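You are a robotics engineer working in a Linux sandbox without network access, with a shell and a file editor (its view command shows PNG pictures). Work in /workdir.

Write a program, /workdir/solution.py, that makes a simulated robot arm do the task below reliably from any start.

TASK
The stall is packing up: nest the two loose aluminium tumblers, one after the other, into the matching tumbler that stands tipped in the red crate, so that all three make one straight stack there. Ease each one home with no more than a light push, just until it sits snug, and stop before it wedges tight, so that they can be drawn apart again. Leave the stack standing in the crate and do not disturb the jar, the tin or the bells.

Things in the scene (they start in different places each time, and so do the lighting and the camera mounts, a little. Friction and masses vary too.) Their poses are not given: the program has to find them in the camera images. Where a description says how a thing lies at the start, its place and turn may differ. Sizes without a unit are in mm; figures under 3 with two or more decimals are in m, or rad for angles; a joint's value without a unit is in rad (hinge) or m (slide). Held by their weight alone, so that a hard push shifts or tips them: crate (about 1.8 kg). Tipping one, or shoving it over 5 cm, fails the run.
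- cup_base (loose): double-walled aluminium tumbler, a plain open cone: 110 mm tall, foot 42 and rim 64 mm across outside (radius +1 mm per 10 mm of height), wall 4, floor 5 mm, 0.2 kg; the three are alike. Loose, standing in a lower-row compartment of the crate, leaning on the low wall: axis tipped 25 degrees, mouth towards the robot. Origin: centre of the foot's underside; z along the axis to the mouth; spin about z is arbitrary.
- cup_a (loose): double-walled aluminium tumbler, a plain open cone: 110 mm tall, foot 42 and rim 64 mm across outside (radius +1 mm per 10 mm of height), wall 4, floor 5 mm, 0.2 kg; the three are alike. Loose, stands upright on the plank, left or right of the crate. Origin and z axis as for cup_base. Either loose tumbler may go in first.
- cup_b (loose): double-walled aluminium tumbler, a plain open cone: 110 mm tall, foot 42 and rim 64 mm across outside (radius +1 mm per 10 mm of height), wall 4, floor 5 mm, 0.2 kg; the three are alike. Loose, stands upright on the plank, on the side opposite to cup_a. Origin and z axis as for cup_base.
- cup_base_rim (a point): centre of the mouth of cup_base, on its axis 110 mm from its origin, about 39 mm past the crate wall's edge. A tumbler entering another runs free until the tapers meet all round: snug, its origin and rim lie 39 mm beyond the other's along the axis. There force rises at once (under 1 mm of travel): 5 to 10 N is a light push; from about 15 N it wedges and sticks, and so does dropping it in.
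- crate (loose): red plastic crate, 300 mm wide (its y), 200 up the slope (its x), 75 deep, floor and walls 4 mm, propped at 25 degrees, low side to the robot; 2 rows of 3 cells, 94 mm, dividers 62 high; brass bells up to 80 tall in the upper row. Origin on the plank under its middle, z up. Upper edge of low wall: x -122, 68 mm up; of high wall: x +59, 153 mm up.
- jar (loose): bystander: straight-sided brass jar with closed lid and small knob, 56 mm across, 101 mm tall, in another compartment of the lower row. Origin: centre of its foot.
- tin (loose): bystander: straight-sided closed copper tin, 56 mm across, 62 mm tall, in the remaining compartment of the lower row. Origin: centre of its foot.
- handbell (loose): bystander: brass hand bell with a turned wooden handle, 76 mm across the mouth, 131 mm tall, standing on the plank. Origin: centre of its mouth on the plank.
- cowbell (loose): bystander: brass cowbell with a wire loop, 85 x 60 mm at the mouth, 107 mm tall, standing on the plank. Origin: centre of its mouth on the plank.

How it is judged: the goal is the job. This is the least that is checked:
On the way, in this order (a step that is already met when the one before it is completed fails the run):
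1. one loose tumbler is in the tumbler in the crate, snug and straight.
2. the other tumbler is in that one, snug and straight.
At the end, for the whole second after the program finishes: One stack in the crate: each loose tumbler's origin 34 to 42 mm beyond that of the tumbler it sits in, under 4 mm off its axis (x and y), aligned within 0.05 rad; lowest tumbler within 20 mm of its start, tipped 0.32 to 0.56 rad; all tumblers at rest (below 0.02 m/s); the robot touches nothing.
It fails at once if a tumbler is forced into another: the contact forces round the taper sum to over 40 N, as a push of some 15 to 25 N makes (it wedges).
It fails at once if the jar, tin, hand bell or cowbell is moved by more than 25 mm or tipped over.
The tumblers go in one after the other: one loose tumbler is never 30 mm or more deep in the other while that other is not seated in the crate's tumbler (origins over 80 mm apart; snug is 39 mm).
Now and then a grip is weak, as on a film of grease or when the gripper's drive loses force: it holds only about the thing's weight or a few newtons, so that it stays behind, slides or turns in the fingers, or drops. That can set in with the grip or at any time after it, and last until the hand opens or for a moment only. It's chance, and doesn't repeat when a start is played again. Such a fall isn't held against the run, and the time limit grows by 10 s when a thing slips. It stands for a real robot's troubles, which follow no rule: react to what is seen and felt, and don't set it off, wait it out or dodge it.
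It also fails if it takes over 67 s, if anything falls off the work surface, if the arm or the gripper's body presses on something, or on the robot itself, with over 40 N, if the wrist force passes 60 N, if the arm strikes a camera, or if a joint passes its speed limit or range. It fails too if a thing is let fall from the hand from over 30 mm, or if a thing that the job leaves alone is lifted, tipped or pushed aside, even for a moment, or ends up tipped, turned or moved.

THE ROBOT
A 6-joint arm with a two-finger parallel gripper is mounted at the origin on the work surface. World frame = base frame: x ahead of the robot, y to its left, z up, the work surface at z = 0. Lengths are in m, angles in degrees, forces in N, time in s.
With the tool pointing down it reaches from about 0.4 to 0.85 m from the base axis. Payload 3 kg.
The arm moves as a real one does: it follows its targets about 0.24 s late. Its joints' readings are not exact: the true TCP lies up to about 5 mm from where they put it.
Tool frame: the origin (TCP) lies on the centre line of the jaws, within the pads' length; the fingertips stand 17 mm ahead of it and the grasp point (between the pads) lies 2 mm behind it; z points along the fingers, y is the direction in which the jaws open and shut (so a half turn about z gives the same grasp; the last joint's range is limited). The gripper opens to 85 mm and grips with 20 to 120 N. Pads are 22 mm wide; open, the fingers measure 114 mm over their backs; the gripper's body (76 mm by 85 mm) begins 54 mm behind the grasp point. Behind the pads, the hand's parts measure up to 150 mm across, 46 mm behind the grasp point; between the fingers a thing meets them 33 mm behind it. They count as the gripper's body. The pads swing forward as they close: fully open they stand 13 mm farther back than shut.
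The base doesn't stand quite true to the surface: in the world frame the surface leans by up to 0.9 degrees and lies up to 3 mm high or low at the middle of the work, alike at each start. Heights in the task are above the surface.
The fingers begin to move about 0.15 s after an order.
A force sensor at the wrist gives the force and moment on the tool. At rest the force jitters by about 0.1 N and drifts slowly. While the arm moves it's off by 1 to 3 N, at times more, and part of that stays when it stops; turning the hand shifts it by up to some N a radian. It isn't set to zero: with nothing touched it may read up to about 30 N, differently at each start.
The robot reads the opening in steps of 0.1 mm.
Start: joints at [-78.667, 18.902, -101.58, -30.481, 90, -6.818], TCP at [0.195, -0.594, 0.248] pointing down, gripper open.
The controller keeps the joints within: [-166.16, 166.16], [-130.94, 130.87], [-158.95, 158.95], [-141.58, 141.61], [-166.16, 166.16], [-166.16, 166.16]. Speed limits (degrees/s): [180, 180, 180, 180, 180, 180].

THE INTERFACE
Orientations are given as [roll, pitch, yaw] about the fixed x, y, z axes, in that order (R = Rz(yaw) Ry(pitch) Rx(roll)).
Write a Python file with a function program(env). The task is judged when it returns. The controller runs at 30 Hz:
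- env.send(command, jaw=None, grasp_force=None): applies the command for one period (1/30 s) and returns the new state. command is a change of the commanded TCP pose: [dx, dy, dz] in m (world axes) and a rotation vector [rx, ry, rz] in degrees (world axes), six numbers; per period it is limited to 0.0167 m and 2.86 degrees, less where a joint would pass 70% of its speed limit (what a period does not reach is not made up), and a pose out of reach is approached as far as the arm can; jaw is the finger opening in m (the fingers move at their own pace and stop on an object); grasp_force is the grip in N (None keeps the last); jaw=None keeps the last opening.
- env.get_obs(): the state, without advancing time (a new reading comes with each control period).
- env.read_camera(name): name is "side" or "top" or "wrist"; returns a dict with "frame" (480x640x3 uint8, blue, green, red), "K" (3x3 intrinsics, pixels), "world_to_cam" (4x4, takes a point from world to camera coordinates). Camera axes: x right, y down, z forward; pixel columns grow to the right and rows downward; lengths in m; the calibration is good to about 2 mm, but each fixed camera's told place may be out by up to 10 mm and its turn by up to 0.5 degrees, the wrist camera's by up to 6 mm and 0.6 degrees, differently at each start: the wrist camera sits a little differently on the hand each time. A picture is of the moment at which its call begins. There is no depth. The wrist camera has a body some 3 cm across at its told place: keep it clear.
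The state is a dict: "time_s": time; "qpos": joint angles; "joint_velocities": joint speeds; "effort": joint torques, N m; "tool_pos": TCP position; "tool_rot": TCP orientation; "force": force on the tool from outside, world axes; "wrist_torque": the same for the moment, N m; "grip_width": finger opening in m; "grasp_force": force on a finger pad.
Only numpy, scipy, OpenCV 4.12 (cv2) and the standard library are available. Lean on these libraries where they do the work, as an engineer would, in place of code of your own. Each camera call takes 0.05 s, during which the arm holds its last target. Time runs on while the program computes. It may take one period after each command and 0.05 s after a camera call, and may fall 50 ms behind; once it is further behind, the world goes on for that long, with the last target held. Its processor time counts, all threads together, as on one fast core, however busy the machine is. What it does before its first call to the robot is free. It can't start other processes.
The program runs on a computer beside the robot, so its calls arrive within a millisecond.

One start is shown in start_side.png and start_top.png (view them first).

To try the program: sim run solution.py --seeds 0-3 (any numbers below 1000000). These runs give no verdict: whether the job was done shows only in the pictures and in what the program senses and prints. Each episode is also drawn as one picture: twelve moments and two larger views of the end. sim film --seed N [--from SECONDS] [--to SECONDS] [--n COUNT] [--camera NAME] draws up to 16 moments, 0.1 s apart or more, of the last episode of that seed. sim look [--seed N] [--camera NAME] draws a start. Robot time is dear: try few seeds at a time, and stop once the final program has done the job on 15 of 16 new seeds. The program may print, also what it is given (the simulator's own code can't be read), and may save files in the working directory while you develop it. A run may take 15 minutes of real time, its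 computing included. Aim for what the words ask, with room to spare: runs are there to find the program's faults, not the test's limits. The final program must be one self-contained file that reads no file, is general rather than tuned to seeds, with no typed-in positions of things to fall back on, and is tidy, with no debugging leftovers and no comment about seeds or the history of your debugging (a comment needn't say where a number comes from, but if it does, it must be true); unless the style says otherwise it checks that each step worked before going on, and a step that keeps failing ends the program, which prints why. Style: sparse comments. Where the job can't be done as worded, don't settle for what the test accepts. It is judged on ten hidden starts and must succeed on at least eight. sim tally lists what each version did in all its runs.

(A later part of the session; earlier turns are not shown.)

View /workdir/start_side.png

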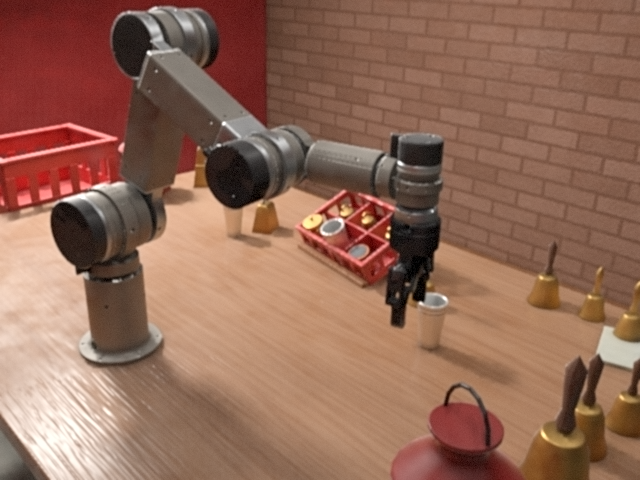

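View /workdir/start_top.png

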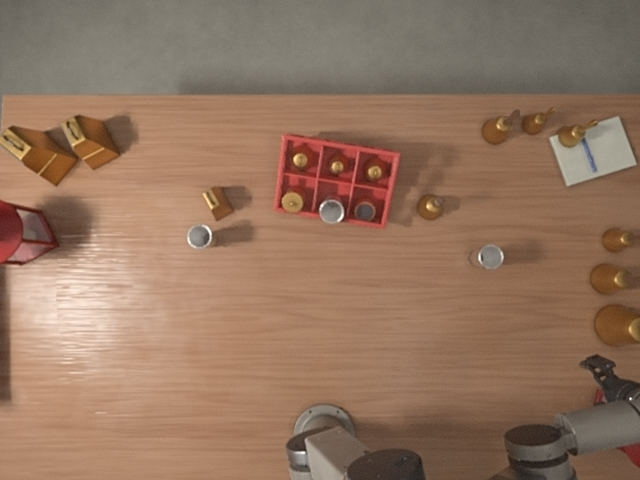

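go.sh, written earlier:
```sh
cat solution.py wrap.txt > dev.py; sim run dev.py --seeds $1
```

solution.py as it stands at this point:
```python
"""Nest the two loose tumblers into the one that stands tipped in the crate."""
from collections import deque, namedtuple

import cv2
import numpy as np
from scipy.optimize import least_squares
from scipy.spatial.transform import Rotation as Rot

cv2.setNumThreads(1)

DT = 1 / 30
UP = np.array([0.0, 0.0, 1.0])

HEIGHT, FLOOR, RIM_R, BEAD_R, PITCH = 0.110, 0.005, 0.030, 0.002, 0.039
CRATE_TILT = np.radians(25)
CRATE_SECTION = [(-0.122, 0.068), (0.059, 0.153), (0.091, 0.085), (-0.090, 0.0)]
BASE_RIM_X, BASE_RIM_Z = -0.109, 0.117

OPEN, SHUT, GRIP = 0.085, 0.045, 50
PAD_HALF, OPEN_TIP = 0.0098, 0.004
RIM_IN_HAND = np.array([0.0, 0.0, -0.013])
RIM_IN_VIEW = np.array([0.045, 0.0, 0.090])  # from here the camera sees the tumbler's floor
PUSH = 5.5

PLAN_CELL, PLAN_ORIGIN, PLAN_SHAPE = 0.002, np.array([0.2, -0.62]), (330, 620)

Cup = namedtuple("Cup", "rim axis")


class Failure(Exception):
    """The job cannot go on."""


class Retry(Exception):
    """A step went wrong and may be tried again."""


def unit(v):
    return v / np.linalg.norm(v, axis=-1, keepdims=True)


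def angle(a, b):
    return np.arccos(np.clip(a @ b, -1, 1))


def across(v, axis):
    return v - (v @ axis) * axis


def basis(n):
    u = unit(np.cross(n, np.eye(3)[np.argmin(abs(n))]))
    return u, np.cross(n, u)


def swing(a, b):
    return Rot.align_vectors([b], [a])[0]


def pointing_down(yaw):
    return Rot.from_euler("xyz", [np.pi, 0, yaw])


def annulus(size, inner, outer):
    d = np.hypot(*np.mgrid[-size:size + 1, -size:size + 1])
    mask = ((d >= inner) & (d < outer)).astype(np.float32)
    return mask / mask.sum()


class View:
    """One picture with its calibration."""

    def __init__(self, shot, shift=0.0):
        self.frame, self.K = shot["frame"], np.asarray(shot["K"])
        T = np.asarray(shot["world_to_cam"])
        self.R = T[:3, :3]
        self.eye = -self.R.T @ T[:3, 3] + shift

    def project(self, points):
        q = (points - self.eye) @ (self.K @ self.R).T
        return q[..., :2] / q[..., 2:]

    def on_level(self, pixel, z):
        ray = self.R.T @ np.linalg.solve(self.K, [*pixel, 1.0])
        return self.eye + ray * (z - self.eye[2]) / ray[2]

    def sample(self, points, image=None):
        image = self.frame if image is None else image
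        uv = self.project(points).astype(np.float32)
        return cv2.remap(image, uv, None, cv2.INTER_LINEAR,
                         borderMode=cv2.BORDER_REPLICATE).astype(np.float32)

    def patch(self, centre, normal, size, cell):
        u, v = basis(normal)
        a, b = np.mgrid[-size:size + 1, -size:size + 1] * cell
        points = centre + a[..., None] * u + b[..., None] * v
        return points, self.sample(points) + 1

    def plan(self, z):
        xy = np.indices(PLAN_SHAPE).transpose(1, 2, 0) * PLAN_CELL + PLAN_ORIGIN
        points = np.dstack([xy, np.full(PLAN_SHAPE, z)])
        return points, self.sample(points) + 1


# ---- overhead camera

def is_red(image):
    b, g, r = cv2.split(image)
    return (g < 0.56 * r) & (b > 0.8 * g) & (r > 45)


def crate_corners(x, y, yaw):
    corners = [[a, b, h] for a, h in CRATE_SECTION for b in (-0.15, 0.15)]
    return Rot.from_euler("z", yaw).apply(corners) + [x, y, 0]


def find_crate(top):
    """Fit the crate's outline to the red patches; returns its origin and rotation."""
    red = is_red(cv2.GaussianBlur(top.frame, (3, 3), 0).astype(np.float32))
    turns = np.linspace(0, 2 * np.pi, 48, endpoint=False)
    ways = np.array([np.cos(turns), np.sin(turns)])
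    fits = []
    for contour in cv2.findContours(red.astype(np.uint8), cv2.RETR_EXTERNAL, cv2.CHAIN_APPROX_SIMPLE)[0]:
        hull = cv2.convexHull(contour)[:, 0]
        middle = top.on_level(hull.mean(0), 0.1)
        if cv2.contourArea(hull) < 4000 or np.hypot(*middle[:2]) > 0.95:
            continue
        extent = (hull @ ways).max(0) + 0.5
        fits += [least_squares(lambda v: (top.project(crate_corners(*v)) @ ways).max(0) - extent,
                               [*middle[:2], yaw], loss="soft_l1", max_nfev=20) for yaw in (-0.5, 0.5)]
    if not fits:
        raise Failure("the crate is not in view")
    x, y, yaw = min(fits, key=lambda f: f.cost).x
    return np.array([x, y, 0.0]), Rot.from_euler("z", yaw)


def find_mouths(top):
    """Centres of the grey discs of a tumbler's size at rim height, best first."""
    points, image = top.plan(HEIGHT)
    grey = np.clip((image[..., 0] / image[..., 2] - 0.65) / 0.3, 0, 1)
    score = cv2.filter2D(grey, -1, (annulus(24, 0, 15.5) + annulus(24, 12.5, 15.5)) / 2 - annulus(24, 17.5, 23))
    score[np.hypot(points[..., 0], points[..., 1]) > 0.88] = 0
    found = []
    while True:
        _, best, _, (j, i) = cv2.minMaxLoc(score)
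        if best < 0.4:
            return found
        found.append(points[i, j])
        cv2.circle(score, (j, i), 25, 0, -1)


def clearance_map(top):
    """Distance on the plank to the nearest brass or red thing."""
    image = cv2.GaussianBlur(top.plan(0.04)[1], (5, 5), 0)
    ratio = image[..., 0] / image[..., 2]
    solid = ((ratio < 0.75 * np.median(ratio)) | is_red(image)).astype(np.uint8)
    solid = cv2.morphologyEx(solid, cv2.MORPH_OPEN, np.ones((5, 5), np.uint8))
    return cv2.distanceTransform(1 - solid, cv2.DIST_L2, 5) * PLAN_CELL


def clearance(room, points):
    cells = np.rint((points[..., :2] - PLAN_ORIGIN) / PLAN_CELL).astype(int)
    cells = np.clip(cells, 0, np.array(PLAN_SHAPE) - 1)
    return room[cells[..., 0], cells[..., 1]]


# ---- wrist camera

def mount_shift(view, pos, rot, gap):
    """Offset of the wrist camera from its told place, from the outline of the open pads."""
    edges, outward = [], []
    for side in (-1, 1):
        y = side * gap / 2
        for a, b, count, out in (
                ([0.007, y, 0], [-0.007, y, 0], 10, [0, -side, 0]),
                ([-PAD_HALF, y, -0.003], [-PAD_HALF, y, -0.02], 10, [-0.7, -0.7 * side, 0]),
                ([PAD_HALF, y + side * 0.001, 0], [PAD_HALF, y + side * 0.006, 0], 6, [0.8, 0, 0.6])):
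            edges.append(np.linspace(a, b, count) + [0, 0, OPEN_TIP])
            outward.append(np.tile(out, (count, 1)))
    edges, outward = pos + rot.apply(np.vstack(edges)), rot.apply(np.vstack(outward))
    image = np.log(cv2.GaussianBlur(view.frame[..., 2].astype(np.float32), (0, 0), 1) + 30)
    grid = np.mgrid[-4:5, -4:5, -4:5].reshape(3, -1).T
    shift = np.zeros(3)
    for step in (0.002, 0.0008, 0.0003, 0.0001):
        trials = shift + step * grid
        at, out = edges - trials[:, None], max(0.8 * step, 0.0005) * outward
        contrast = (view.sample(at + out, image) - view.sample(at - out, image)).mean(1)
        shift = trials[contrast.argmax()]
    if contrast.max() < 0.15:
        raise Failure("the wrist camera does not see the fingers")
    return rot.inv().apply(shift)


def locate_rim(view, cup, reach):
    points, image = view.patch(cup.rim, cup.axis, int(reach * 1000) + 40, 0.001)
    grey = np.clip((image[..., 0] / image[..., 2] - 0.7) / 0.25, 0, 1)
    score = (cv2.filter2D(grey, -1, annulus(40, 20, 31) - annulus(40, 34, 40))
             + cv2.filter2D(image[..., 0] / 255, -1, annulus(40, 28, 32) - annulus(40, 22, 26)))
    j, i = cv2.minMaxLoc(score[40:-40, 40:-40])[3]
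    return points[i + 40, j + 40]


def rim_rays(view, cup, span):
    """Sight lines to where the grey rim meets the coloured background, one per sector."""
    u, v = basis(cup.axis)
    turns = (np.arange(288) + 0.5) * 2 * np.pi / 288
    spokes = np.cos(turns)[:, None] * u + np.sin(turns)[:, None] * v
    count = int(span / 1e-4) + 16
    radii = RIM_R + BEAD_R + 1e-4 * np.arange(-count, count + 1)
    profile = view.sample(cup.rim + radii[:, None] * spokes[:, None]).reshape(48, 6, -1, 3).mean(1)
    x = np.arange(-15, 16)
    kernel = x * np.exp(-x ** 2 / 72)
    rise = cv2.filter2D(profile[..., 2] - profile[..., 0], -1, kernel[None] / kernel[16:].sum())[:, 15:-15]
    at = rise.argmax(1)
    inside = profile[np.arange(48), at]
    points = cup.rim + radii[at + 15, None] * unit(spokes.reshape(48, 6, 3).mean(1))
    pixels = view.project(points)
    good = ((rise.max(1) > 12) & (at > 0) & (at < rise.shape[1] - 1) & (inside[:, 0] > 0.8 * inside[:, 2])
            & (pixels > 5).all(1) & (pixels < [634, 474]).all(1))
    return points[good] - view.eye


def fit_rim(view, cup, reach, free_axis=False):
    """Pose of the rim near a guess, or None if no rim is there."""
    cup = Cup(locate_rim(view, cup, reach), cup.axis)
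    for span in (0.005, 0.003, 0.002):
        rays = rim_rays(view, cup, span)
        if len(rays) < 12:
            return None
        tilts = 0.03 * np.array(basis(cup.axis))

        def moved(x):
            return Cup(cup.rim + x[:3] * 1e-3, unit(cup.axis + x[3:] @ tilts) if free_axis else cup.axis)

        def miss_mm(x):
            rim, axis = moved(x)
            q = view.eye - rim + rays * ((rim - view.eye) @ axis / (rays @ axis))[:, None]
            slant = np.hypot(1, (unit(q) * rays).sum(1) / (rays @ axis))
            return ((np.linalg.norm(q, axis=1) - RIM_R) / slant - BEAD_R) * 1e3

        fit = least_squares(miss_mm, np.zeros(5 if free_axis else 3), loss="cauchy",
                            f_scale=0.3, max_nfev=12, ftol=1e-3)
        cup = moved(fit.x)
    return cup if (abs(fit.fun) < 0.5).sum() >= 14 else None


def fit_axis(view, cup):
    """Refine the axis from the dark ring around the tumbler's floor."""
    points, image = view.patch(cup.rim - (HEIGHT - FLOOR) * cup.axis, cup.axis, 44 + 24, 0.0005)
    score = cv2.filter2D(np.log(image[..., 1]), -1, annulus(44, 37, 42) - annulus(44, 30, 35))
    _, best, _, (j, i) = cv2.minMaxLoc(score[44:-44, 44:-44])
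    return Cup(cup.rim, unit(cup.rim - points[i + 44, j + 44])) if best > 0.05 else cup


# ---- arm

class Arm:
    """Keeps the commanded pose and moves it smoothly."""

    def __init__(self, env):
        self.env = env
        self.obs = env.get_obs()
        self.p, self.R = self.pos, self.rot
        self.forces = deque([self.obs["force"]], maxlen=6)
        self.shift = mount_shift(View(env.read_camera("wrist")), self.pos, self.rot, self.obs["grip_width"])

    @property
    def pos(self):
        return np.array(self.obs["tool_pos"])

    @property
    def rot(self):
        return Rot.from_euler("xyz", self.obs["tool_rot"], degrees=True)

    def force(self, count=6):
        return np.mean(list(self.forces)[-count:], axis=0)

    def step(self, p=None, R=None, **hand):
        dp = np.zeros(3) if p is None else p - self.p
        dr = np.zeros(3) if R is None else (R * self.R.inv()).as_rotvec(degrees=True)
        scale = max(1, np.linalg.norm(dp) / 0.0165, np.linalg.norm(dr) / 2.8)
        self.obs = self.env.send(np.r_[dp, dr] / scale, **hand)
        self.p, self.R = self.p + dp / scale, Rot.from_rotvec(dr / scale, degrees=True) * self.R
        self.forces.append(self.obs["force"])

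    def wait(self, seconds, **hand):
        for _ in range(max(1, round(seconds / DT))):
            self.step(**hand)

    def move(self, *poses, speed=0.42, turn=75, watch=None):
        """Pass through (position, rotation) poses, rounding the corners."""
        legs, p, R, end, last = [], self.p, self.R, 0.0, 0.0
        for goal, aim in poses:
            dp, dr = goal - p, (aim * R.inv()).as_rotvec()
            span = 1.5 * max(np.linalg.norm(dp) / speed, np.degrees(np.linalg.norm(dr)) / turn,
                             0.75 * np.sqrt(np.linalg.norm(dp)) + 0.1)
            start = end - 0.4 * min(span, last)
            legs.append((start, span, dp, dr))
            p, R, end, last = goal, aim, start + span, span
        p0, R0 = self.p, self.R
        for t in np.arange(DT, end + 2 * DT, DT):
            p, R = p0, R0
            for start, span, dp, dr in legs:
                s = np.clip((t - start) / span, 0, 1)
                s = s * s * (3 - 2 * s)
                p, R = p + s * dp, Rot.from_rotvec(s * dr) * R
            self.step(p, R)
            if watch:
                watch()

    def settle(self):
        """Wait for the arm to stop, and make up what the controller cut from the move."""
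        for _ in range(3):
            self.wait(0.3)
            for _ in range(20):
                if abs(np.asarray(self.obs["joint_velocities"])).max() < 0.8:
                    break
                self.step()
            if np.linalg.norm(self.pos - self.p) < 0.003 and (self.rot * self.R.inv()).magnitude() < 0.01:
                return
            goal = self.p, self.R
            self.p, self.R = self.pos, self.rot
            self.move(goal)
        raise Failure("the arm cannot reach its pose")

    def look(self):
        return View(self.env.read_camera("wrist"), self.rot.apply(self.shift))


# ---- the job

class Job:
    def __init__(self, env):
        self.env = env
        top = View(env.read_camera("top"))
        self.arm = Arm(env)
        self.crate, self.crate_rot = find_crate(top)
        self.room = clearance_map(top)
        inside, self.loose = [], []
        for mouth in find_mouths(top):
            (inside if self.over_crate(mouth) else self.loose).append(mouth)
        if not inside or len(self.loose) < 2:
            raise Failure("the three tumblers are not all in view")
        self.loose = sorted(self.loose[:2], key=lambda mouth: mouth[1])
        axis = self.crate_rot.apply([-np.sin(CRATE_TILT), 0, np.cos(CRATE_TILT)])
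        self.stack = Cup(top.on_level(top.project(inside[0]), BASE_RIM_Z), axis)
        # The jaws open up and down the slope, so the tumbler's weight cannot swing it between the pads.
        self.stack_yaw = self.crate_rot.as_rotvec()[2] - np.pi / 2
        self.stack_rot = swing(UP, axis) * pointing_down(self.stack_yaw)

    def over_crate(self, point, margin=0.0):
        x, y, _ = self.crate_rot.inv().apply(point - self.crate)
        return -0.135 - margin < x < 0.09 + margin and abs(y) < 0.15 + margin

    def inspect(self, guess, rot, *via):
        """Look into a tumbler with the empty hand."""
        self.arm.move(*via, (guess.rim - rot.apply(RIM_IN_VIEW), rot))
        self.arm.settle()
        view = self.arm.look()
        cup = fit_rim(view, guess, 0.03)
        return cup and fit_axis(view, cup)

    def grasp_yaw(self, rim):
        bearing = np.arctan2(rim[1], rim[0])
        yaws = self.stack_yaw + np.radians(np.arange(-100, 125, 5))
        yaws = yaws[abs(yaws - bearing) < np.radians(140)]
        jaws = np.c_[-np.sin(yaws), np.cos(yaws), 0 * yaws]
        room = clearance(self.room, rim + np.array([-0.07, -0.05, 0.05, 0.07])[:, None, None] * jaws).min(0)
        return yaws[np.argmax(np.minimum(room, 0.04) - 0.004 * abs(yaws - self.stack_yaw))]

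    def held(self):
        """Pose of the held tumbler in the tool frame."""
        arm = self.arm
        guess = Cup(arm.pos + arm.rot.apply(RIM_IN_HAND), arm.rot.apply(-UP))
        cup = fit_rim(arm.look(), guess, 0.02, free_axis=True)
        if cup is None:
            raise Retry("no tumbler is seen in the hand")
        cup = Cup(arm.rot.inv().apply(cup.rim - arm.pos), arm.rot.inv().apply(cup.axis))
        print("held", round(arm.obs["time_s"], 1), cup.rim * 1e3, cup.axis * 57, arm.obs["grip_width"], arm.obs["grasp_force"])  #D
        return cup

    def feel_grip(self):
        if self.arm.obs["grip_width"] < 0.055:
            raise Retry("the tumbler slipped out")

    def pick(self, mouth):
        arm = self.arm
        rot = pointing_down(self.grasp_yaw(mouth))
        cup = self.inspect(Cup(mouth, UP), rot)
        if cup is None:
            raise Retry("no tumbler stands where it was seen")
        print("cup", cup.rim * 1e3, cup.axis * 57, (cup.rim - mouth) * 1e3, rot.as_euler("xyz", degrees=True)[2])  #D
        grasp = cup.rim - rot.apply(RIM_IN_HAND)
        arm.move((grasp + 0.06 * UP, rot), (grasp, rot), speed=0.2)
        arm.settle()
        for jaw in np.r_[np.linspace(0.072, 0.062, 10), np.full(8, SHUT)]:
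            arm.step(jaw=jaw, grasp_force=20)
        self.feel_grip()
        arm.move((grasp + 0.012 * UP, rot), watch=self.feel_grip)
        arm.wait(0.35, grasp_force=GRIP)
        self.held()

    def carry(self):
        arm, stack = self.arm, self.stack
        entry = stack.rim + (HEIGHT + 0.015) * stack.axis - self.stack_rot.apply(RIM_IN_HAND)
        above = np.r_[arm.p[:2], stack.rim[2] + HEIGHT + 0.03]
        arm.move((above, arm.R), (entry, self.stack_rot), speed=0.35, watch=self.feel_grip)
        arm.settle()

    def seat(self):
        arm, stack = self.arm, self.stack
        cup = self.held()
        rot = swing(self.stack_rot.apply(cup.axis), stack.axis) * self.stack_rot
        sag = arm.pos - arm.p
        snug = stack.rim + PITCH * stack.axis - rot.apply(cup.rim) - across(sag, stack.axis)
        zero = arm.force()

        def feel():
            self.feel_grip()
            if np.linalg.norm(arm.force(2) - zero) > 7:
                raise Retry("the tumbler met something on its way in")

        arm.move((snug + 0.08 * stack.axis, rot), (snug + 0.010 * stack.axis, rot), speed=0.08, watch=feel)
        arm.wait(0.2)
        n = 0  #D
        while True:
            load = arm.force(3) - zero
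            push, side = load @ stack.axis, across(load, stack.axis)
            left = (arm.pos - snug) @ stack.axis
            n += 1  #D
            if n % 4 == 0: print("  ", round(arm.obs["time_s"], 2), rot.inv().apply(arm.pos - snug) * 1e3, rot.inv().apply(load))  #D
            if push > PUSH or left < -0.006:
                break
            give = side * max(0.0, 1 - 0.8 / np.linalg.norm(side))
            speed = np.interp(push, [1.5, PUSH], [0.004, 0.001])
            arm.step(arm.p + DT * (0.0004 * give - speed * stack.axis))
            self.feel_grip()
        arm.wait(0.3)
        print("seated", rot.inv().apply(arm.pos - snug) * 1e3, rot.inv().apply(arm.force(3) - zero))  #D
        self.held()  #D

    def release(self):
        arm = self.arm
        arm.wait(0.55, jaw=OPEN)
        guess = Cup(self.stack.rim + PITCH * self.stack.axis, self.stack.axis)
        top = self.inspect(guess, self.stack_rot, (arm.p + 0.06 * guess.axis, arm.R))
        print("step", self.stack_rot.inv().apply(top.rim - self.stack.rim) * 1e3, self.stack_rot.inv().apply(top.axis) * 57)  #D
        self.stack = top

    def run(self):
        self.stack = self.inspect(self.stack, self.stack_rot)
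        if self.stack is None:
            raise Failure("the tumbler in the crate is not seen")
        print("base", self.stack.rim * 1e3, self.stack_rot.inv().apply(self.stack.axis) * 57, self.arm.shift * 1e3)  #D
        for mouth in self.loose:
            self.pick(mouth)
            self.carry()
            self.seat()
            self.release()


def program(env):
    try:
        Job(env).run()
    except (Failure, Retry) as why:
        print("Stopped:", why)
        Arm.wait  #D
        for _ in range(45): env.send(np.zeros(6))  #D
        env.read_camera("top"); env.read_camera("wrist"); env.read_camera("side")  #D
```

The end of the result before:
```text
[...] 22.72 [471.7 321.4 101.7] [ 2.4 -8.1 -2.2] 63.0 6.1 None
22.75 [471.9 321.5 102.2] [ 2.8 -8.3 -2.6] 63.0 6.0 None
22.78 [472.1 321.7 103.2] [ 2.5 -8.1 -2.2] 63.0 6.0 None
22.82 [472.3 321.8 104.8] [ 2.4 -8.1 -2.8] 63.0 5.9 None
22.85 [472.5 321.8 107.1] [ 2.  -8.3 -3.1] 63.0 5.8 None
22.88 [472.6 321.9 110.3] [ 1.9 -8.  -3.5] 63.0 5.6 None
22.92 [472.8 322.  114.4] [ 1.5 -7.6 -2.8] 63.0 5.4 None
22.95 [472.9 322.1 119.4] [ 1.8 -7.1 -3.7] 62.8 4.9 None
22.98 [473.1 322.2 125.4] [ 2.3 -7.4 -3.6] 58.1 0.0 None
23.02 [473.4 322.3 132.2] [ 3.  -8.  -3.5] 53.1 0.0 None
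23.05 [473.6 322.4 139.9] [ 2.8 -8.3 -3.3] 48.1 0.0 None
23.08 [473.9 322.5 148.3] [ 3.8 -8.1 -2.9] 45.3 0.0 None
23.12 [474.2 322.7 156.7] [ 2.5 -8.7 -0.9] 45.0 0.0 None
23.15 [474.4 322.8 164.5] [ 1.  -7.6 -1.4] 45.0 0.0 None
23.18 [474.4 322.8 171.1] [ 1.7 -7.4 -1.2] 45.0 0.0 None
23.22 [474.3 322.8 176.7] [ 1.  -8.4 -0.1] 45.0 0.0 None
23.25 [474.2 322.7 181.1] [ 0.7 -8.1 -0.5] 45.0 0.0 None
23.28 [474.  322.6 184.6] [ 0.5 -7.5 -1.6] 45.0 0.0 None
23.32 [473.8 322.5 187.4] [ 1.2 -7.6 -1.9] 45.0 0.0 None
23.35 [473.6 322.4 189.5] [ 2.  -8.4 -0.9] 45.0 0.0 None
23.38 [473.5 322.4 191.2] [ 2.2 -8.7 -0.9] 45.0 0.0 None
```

```bash
cd /workdir; python3 - <<'E'
s=open('solution.py').read()
a=s.index('def fit_axis'); b=s.index('# ---- arm')
s=s[:a]+s[b:]
s=s.replace('''RIM_IN_HAND = np.array([0.0, 0.0, -0.013])
RIM_IN_VIEW = np.array([0.045, 0.0, 0.090])  # from here the camera sees the tumbler's floor
PUSH = 5.5
''','''LEAN = np.radians(12)  # hand to tumbler axis; keeps the elbow off its limit at a near crate
HOVER, TRAVEL_Z = 0.075, 0.24
PUSH = 5.5
''')
s=s.replace('''Cup = namedtuple("Cup", "rim axis")
''','''Cup = namedtuple("Cup", "rim axis")
IN_HAND = Cup(np.array([-0.002, 0.0, -0.013]), -np.array([np.sin(LEAN), 0.0, np.cos(LEAN)]))
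''')
s=s.replace('''def pointing_down(yaw):
    return Rot.from_euler("xyz", [np.pi, 0, yaw])
''','''def hand_rot(axis, yaw, held=IN_HAND.axis):
    """Tool rotation that lays the tool-frame direction `held` along `axis`."""
    return swing(UP, axis) * Rot.from_euler("xyz", [np.pi, 0, yaw]) * swing(held, -UP)
''')
s=s.replace('''def unit(v):''','''class Slip(Retry):
    """The grip has gone weak or the tumbler has left the hand."""


def unit(v):''')
a=s.index('# ---- the job')
s=s[:a]+'''# ---- the job

class Job:
    def __init__(self, env):
        self.env = env
        top = View(env.read_camera("top"))
        self.arm = Arm(env)
        self.home = self.arm.p, self.arm.R
        self.crate, self.crate_rot = find_crate(top)
        self.crate_yaw = self.crate_rot.as_rotvec()[2]
        self.room = clearance_map(top)
        mouths = find_mouths(top)
        inside = [m for m in mouths if self.over_crate(m)]
        self.loose = sorted([m for m in mouths if not self.over_crate(m)][:2], key=lambda m: m[1])
        if not inside or len(self.loose) < 2:
            raise Failure("the three tumblers are not all in view")
        axis = self.crate_rot.apply([-np.sin(CRATE_TILT), 0, np.cos(CRATE_TILT)])
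        self.stack = Cup(top.on_level(top.project(inside[0]), BASE_RIM_Z), axis)
        self.nested = 0
        self.ax0 = axis  #D

    def over_crate(self, point, margin=0.0):
        x, y, _ = self.crate_rot.inv().apply(point - self.crate).T
        return (x > -0.135 - margin) & (x < 0.09 + margin) & (abs(y) < 0.15 + margin)

    def hover(self, cup, rot):
        self.arm.move((cup.rim + HOVER * cup.axis, rot))
        self.arm.settle()
        return self.arm.look()

    def rise(self):
        self.arm.move((np.r_[self.arm.p[:2], max(self.arm.p[2], TRAVEL_Z)], self.arm.R))

    def grasp_yaw(self, rim):
        """The yaw nearest to the crate's that keeps the fingers clear of other things."""
        yaws = self.crate_yaw + np.radians(np.arange(-90, 91, 5))
        yaws = yaws[abs(yaws - np.arctan2(rim[1], rim[0])) < np.radians(120)]
        jaws = np.c_[-np.sin(yaws), np.cos(yaws), 0 * yaws]
        room = clearance(self.room, rim + np.array([-0.07, -0.05, 0.05, 0.07])[:, None, None] * jaws).min(0)
        return yaws[np.argmax(np.minimum(room, 0.04) - 0.004 * abs(yaws - self.crate_yaw))]

    def held(self):
        """Pose of the held tumbler in the tool frame, or None."""
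        arm = self.arm
        guess = Cup(arm.pos + arm.rot.apply(IN_HAND.rim), arm.rot.apply(IN_HAND.axis))
        cup = fit_rim(arm.look(), guess, 0.025, free_axis=True)
        cup = cup and Cup(arm.rot.inv().apply(cup.rim - arm.pos), arm.rot.inv().apply(cup.axis))
        if cup: print("held", round(arm.obs["time_s"], 1), cup.rim * 1e3, swing(IN_HAND.axis, -UP).apply(cup.axis)[:2] * 57, round(arm.obs["grasp_force"]))  #D
        return cup

    def empty(self):
        return self.arm.obs["grip_width"] < 0.057

    def feel_grip(self):
        if self.empty() or self.arm.obs["grasp_force"] < 14:
            raise Slip("the grip went weak")

    def pick(self):
        arm, mouth = self.arm, self.loose[0]
        self.yaw = self.grasp_yaw(mouth)
        rot = hand_rot(UP, self.yaw)
        cup = fit_rim(self.hover(Cup(mouth, UP), rot), Cup(mouth, UP), 0.03)
        if cup is None:
            raise Retry("no tumbler stands where it was seen")
        print("cup", cup.rim * 1e3, (cup.rim - mouth) * 1e3, round(np.degrees(self.yaw)))  #D
        self.loose[0] = cup.rim
        grasp = cup.rim - rot.apply(IN_HAND.rim)
        arm.move((grasp + 0.05 * UP, rot), (grasp, rot), speed=0.2)
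        arm.settle()
        for jaw in np.r_[np.linspace(0.072, 0.062, 10), np.full(6, SHUT)]:
            arm.step(jaw=jaw, grasp_force=20)
        arm.move((grasp + 0.004 * UP, rot), watch=self.feel_grip)
        arm.step(grasp_force=GRIP)

    def carry(self):
        """Bring the tumbler, upright for as long as may be, to just outside the stack's mouth."""
        arm, stack = self.arm, self.stack
        rot, upright = hand_rot(stack.axis, self.crate_yaw), hand_rot(UP, self.crate_yaw)
        entry = stack.rim + (HEIGHT + 0.015) * stack.axis - rot.apply(IN_HAND.rim)
        above = np.r_[arm.p[:2], stack.rim[2] + HEIGHT + 0.025]
        arm.move((above, arm.R), (np.r_[entry[:2], above[2]], upright), (entry, rot), watch=self.feel_grip)
        arm.settle(self.feel_grip)
        cup = self.held()
        if cup is None or np.linalg.norm(cup.rim - IN_HAND.rim) > 0.008 or angle(cup.axis, IN_HAND.axis) > 0.1:
            raise Retry("the tumbler has shifted in the hand")
        return cup

    def insert(self, cup):
        """Slide the held tumbler in; returns whether it got its push."""
        arm, stack = self.arm, self.stack
        rot = hand_rot(stack.axis, self.crate_yaw, cup.axis)
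        snug = stack.rim + PITCH * stack.axis - rot.apply(cup.rim)
        zero = arm.force()

        def feel():
            if self.empty():
                raise Slip("the tumbler slipped out")
            if np.linalg.norm(arm.force(2) - zero) > 7:
                raise Retry("the tumbler met something on its way in")

        arm.move((snug + 0.078 * stack.axis, rot), (snug + 0.030 * stack.axis, rot), speed=0.09, watch=feel)
        arm.move((snug + 0.009 * stack.axis, rot), speed=0.04, watch=feel)
        return self.push(snug, zero)

    def push(self, snug, zero):
        """Creep along the axis, yielding sideways, until a light push stands."""
        arm, axis = self.arm, self.stack.axis
        deadline = arm.obs["time_s"] + 12
        n = 0  #D
        rot = hand_rot(axis, self.crate_yaw, -UP)  #D
        while (arm.pos - snug) @ axis > -0.005 and arm.obs["time_s"] < deadline:
            load = arm.force(2) - zero
            push, side = load @ axis, across(load, axis)
            n += 1  #D
            if n % 12 == 0: print("  ", round(arm.obs["time_s"], 2), rot.inv().apply(arm.pos - snug) * 1e3, rot.inv().apply(load))  #D
            if push > PUSH:
                arm.wait(0.15)  #D
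                print("seated", rot.inv().apply(arm.pos - snug) * 1e3, rot.inv().apply(arm.force(2) - zero))  #D
                return True
            give = side * max(0.0, 1 - 0.8 / np.linalg.norm(side))
            speed = np.interp(push, [2.0, 3.5, PUSH], [0.003, 0.0015, 0.0006])
            arm.step(arm.p + DT * (0.0005 * give - speed * axis))
        return False

    def let_go(self, axis):
        self.arm.wait(0.55, jaw=OPEN)
        self.arm.move((self.arm.p + 0.05 * axis, self.arm.R))

    def check_stack(self):
        """Look at the stack's top rim and count a tumbler that has been added."""
        old = self.stack
        higher = Cup(old.rim + PITCH * old.axis, old.axis)
        view = self.hover(higher, hand_rot(old.axis, self.crate_yaw))
        for added, guess in ((1, higher), (0, old)):
            cup = fit_rim(view, guess, 0.015, free_axis=True)
            if cup and np.linalg.norm(cup.rim - guess.rim) < 0.015:
                r = hand_rot(self.ax0, self.crate_yaw, -UP).inv()  #D
                print("STEP", added, r.apply(cup.rim - old.rim) * 1e3, r.apply(cup.axis)[:2] * 57)  #D
                self.stack = cup
                self.nested += added
                return added
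        raise Failure("the top of the stack is not where it should be")

    def set_down(self):
        """Stand the held tumbler on the nearest free spot."""
        arm = self.arm
        spots = arm.pos * [1, 1, 0] + np.c_[np.mgrid[-20:21, -20:21].reshape(2, -1).T * 0.01, np.zeros(41 * 41)]
        free = (clearance(self.room, spots) > 0.07) & ~self.over_crate(spots, 0.06)
        free &= np.hypot(spots[:, 0], spots[:, 1]) > 0.38
        for other in self.loose[1:]:
            free &= np.linalg.norm((spots - other)[:, :2], axis=1) > 0.12
        spots = np.vstack([spots[free], self.loose[0]])
        spot = spots[np.argmin(np.linalg.norm((spots - arm.pos)[:, :2], axis=1))]
        rim = self.loose[0] = np.r_[spot[:2], self.loose[0][2]]
        yaw = arm.R.as_euler("xyz")[2]
        rot = hand_rot(UP, yaw)
        grasp = rim - rot.apply(IN_HAND.rim)

        def feel():
            if self.empty():
                raise Slip("the tumbler slipped out")

        if arm.p[2] > grasp[2] + 0.03:
            arm.move((np.r_[grasp[:2], arm.p[2]], rot), (grasp + 0.03 * UP, rot), watch=feel)
        arm.settle(feel)
        cup = self.held() or IN_HAND
        rot = hand_rot(UP, yaw, cup.axis)
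        grasp = rim - rot.apply(cup.rim)
        arm.move((grasp + 0.006 * UP, rot), speed=0.08, watch=feel)
        arm.settle(feel)
        zero = arm.force()
        while arm.pos[2] > grasp[2] - 0.006 and (arm.force(2) - zero)[2] < 2.5:
            arm.step(arm.p - 0.008 * DT * UP)
            feel()
        self.let_go(UP)

    def survey(self):
        """Find the loose tumblers again, with the arm out of the overhead camera's way."""
        self.rise()
        self.arm.move(self.home)
        self.arm.settle()
        top = View(self.env.read_camera("top"))
        self.env.read_camera("side")  #D
        self.loose = [m for m in find_mouths(top) if not self.over_crate(m)][:2 - self.nested]
        if not self.loose:
            raise Failure("a tumbler has fallen where it cannot be picked up")

    def nest_one(self):
        arm = self.arm
        try:
            self.pick()
            cup = self.carry()
        except Retry as why:
            print(f"{arm.obs['time_s']:.1f} s: {why}")
            if arm.obs["grip_width"] > 0.08:
                return self.survey()
            try:
                return self.set_down()
            except Slip:
                print("lost", arm.obs["time_s"], arm.pos)  #D
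                arm.wait(0.3, jaw=OPEN)
                self.rise()
                self.check_stack()
                return self.nested == 2 or self.survey()
        try:
            pushed = self.insert(cup)
            print("pushed", pushed)  #D
        except Slip as why:
            print(f"{arm.obs['time_s']:.1f} s: {why}")
            back = arm.p + 0.03 * self.stack.axis
            for _ in range(3):
                arm.step(back, jaw=OPEN)
        self.let_go(self.stack.axis)
        if self.check_stack():
            self.loose.pop(0)
        else:
            self.survey()

    def run(self):
        view = self.hover(self.stack, hand_rot(self.stack.axis, self.crate_yaw))
        self.stack = fit_rim(view, self.stack, 0.03, free_axis=True)
        if self.stack is None:
            raise Failure("the tumbler in the crate is not seen")
        print("base", self.stack.rim * 1e3, hand_rot(self.ax0, self.crate_yaw, -UP).inv().apply(self.stack.axis)[:2] * 57, self.arm.shift * 1e3, round(np.degrees(self.crate_yaw)))  #D
        for _ in range(5):
            self.nest_one()
            if self.nested == 2:
                return
        raise Failure("too many tries went wrong")


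def program(env):
    try:
        Job(env).run()
        print("Done: the three tumblers are nested.")
    except (Failure, Retry) as why:
        print("Stopped:", why)
'''
s=s.replace('''    def settle(self):''','''    def settle(self, watch=None):''')
s=s.replace('''            self.wait(0.3)
            for _ in range(20):
                if abs(np.asarray(self.obs["joint_velocities"])).max() < 0.8:
                    break
                self.step()
''','''            for tick in range(30):
                self.step()
                if watch:
                    watch()
                if tick >= 8 and np.abs(self.obs["joint_velocities"]).max() < 0.8:
                    break
''').replace("self.move(goal)","self.move(goal, watch=watch)")
open('solution.py','w').write(s)
E
sh go.sh 5-8
```

```text
seed 5: ran (32.63 s, 0.08 s of it while the program computed)
  peaks (forces smoothed over 0.04 s; joint_speed as a share of its limit): {'wrist_N': 21.58, 'joint_speed': 0.62}
  printed:
    base [548.5  85.8 112.2] [-0.1 -2.1] [-4.5 -1.9 -0.6] 3
    cup [ 499.7 -294.7  108.3] [-2.3 -4.7 -1.7] 3
    held 11.1 [ -2.   -0.3 -13.1] [ 5.4 -1.5] 55
       13.37 [-0.1 -0.4 -8.6] [-0.5  0.1  0.8]
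       13.77 [-0.2 -0.4 -7.3] [-0.8  0.4  0.7]
       14.17 [-0.2 -0.4 -6.1] [-0.8  0.2  0.5]
       14.57 [-0.2 -0.4 -4.9] [-0.8  0.1  0.5]
       14.97 [-0.2 -0.4 -3.7] [-0.8 -0.   0.1]
       15.37 [-0.1 -0.5 -2.5] [-0.7 -0.5 -1.3]
       15.77 [-0.  -0.5 -1.5] [-0.4 -0.9 -5.1]
    seated [-0.  -0.6 -1.2] [-0.3 -1.1 -7.4]
    pushed True
    STEP 1 [ -0.2  -0.6 -39.1] [-0.3 -2. ]
    cup [472.1 322.1 103.8] [-1.9 -3.9 -6.2] 3
    held 24.9 [ -2.3  -0.4 -13.2] [ 0.6 -1.7] 55
       27.18 [-0.1  0.1 -8.7] [ 0.3 -0.1 -0.2]
       27.58 [-0.   0.1 -7.4] [ 0.1  0.1 -0.5]
       27.98 [-0.   0.1 -6.2] [ 0.3  0.1 -0.5]
       28.38 [ 0.  0. -5.] [ 0.6 -0.2 -1.1]
       28.78 [ 0.1 -0.  -3.9] [ 0.8 -0.8 -3.6]
    seated [ 0.1 -0.  -3. ] [ 1.4 -1.2 -6.2]
    pushed True
    STEP 1 [  0.3  -0.3 -40.7] [-0.4 -2. ]
    Done: the three tumblers are nested.
    d/r_172653.pk qmin [-147.  -100.4   82.6  -37.9] qmax [-101.5   -7.7   94.5   21.8]
seed 6: ran (46.46 s, 0.06 s of it while the program computed)
  peaks (forces smoothed over 0.04 s; joint_speed as a share of its limit): {'wrist_N': 20.1, 'joint_speed': 0.62}
  printed:
    base [492.1   4.9 113.7] [-1.  -0.9] [-0.5 -2.4  6.5] 4
    cup [ 398.1 -245.   109.3] [-3.9  1.  -0.7] 4
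    held 10.0 [ -2.4  -0.  -10.4] [10.2 -0.4] 55
    10.0 s: the tumbler has shifted in the hand
    held 12.2 [ -2.4  -0.1 -10.6] [ 9.2 -0.4] 55
    cup [404.9   6.2 106.8] [ 2.5  0.7 -2.4] 4
    held 21.8 [ -3.5  -0.1 -12.1] [ 2.7 -0.3] 55
       24.09 [-0.2  0.2 -8.7] [-1.3  0.2 -0.6]
       24.49 [-0.3  0.3 -7.3] [-1.7  0.2 -1.1]
       24.89 [-0.5  0.3 -6.1] [-1.5  0.1 -1.4]
       25.29 [-0.6  0.3 -4.9] [-1.5 -0.4 -1.9]
       25.69 [-0.8  0.2 -3.7] [-1.5 -0.7 -1.8]
       26.09 [-0.9  0.2 -2.5] [-1.5 -0.8 -2.3]
       26.49 [-1.   0.1 -1.4] [-1.1 -0.8 -2.8]
       26.89 [-1.1  0.1 -0.5] [-0.8 -0.7 -3.1]
       27.29 [-1.2  0.   0.2] [-0.8 -0.4 -3.8]
       27.69 [-1.1 -0.   0.8] [-0.5 -0.5 -5. ]
    seated [-1.1 -0.   0.9] [-0.5 -0.7 -7.5]
    pushed True
    STEP 1 [ -0.7  -0.5 -38.6] [-0.8 -0.6]
    cup [541.4 413.4 102.6] [ 3.4 -0.6 -7.4] 4
    held 38.0 [ -2.6  -0.1 -12.2] [ 2.1 -0.7] 55
       40.27 [-0.3 -0.2 -8.6] [-1.1 -0.6 -1.3]
       40.67 [-0.2 -0.1 -7.3] [-1.3 -0.8 -1.4]
       41.08 [-0.2 -0.1 -6.1] [-1.5 -0.7 -1. ]
       41.48 [-0.3 -0.2 -5. ] [-1.  -0.6 -1.7]
       41.88 [-0.3 -0.2 -3.8] [-0.2 -0.9 -3. ]
       42.27 [-0.4 -0.2 -3. ] [ 0.1 -0.9 -4.3]
       42.67 [-0.4 -0.3 -2.5] [ 0.8 -0.5 -5.1]
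    seated [-0.4 -0.3 -2.1] [ 1.4 -0.5 -5.9]
    pushed True
    STEP 1 [  0.8  -0.9 -40.5] [-0.4 -1.1]
    Done: the three tumblers are nested.
    d/r_168472.pk qmin [-151.4 -105.1   82.2  -40.4] qmax [-78.7  -4.6  95.3  25.5]
seed 7: ran (45.63 s, 0.09 s of it while the program computed)
  peaks (forces smoothed over 0.04 s; joint_speed as a share of its limit): {'wrist_N': 20.93, 'joint_speed': 0.63}
  printed:
    base [499.3 -38.2 114.2] [-1.  -2.1] [-0.3  1.   3.8] -5
    cup [ 561.3 -382.1  110.1] [-6.7 -0.1  0.1] -5
    held 10.7 [  2.4  -1.3 -12.1] [ 4.4 -5.7] 55
    10.7 s: the tumbler has shifted in the hand
    held 12.9 [  1.9  -1.3 -11.7] [ 4.4 -5.7] 55
    cup [403.3 -27.7 107.9] [-6.8  1.3 -2.3] -5
    held 21.8 [ -1.9  -0.6 -13.2] [ 1.1 -0.7] 55
       24.06 [-0.1  0.3 -8.7] [-0.6  0.  -0.1]
       24.46 [-0.1  0.2 -7.3] [-0.6 -0.1 -0.2]
       24.86 [-0.1  0.2 -6.1] [-0.4 -0.4 -0.7]
       25.26 [-0.1  0.2 -4.9] [-0.1 -0.3 -1.1]
       25.66 [-0.   0.2 -3.7] [ 0.3 -0.2 -2.2]
       26.06 [ 0.1  0.1 -2.6] [ 0.5 -0.8 -3.6]
    seated [ 0.1  0.2 -1.9] [ 1.3 -1.9 -6.3]
    pushed True
    STEP 1 [ -0.4  -0.2 -39. ] [-0.8 -1.7]
    cup [422.1 438.  101.6] [ 4.1  2.  -8.4] -5
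    held 37.1 [ -2.2  -0.6 -13.6] [ 1.3 -1.2] 55
       39.31 [-0.1  0.2 -8.7] [-0.3 -0.2 -0.4]
       39.71 [-0.   0.2 -7.3] [-0.5 -0.2 -0.7]
       40.11 [-0.   0.2 -6.1] [-0.5 -0.2 -0.9]
       40.51 [-0.   0.2 -4.9] [-0.6 -0.5 -0.6]
       40.91 [-0.1  0.4 -3.7] [-0.7 -0.4 -0.3]
       41.31 [-0.   0.4 -2.5] [-0.5 -0.5 -1.3]
       41.71 [ 0.   0.4 -1.4] [-0.6 -1.3 -3.3]
    seated [ 0.   0.2 -0.5] [-0.3 -1.5 -6.2]
    pushed True
    STEP 1 [ -0.8  -0.3 -38.9] [-0.8 -1.5]
    Done: the three tumblers are nested.
    d/r_170932.pk qmin [-149.3  -99.6   83.5  -32.9] qmax [-81.2  -6.2  97.9  40.8]
seed 8: ran (43.65 s, 0.12 s of it while the program computed)
  peaks (forces smoothed over 0.04 s; joint_speed as a share of its limit): {'wrist_N': 21.13, 'joint_speed': 0.62}
  printed:
    base [533.4 103.5 113.4] [-1.  -2.7] [1.  1.7 3.1] 20
    cup [ 498.6 -206.5  108.4] [-3.4  3.5 -1.6] 20
    held 10.6 [  6.6   0.4 -23.9] [-6.8 -0.5] 55
    10.6 s: the tumbler has shifted in the hand
    held 12.8 [ -1.7  -0.3 -12.9] [ 0.4 -0.7] 55
    cup [445.5  82.6 106. ] [ 0.3  1.9 -2.4] 20
    held 21.8 [ -2.2  -0.5 -13.7] [ 1.  -1.2] 55
       24.08 [-0.1  0.1 -8.6] [-0.5  0.1 -0.7]
       24.48 [-0.2  0.3 -7.3] [-0.4 -0.3 -0.9]
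       24.88 [-0.1  0.5 -6.2] [-0.2 -1.4 -3.2]
       25.28 [-0.2  0.3 -5.3] [ 0.3 -1.9 -4.2]
       25.68 [-0.2  0.1 -4.7] [ 0.1 -1.6 -4.2]
       26.08 [-0.2 -0.  -4.2] [ 0.1 -1.5 -4. ]
       26.48 [-0.2 -0.2 -3.8] [ 0.3 -1.3 -4. ]
    seated [-0.2 -0.2 -3.3] [ 0.3 -2.  -5.7]
    pushed True
    STEP 1 [ -0.8   0.4 -37.9] [-0.5 -1.8]
    cup [431.  302.4 104.7] [ 1.   0.4 -5.3] 20
    held 35.5 [ -2.5  -0.5 -13. ] [ 1.5 -1.1] 55
       37.8 [-0.1  0.6 -8.7] [-0.9 -0.2 -0.1]
       38.2 [-0.2  0.7 -7.4] [-0.7 -0.1 -0.2]
       38.6 [-0.2  0.7 -6.2] [-0.6 -0.3 -0.3]
       39.0 [-0.2  0.7 -5. ] [-0.6 -0.6 -0.7]
       39.4 [-0.2  0.6 -3.8] [-0.3 -0.9 -1.4]
       39.8 [-0.1  0.6 -2.6] [-0.4 -1.1 -3.2]
    seated [-0.   0.5 -1.7] [ 0.6 -1.1 -6.4]
    pushed True
    STEP 1 [ -0.    0.7 -40.1] [-0.6 -1.3]
    Done: the three tumblers are nested.
    d/r_172901.pk qmin [-148.   -92.6   81.3  -46.3] qmax [-101.6   -8.1   95.2    6.5]
seed 5 drawn, picture: /workdir/pics/film_11_5.png
seed 6 drawn, picture: /workdir/pics/film_11_6.png
seed 7 drawn, picture: /workdir/pics/film_11_7.png
seed 8 drawn, picture: /workdir/pics/film_11_8.png
4 run
```

```bash
cd /workdir; cat > t5.py <<'E'
from solution import *
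import pickle,sys
np.set_printoptions(precision=1,suppress=True)
I=[]
for fn,idx in (('172653',(4,7)),('168472',(4,5)),('170932',(4,5)),('172901',(4,5,2))):
    D=pickle.load(open(f'd/r_{fn}.pk','rb'))
    I+=[D['S'][i][2]['frame'] for i in idx]
    F=np.array([l['force'] for l in D['log']]);F-=F[0];n=np.linalg.norm(F,axis=1)
    print([(round(D['log'][i]['time_s'],1),F[i],round(D['log'][i]['grasp_force'])) for i in range(1,len(n)-1) if n[i]>11 and n[i]>=n[max(0,i-20):i+20].max()])
cv2.imwrite('m.png',np.vstack([np.hstack(I[i:i+3]) for i in range(0,9,3)]))
E
python3 t5.py
```

View /workdir/m.png

```text
[(21.8, array([-1.2, -2.7, 23.4]), 49)]
[(6.7, array([-5.7,  3.9, 25.6]), 48), (14.8, array([-2.4,  0.8, 12.8]), 56), (18.7, array([-4.3, -0.8, 13.7]), 17), (34.2, array([-6.1, -2. , 22. ]), 49)]
[(14.9, array([-4.6,  1.3, 17. ]), 56), (33.1, array([-3.2, -2.4, 21.7]), 49)]
[(7.2, array([ 3.6,  6.9, 20.7]), 49), (15.1, array([ 2.9,  4.5, 14.8]), 56), (19.1, array([ 2.5,  5.4, 22. ]), 49), (32.5, array([ 4. ,  2.5, 20. ]), 49)]
```

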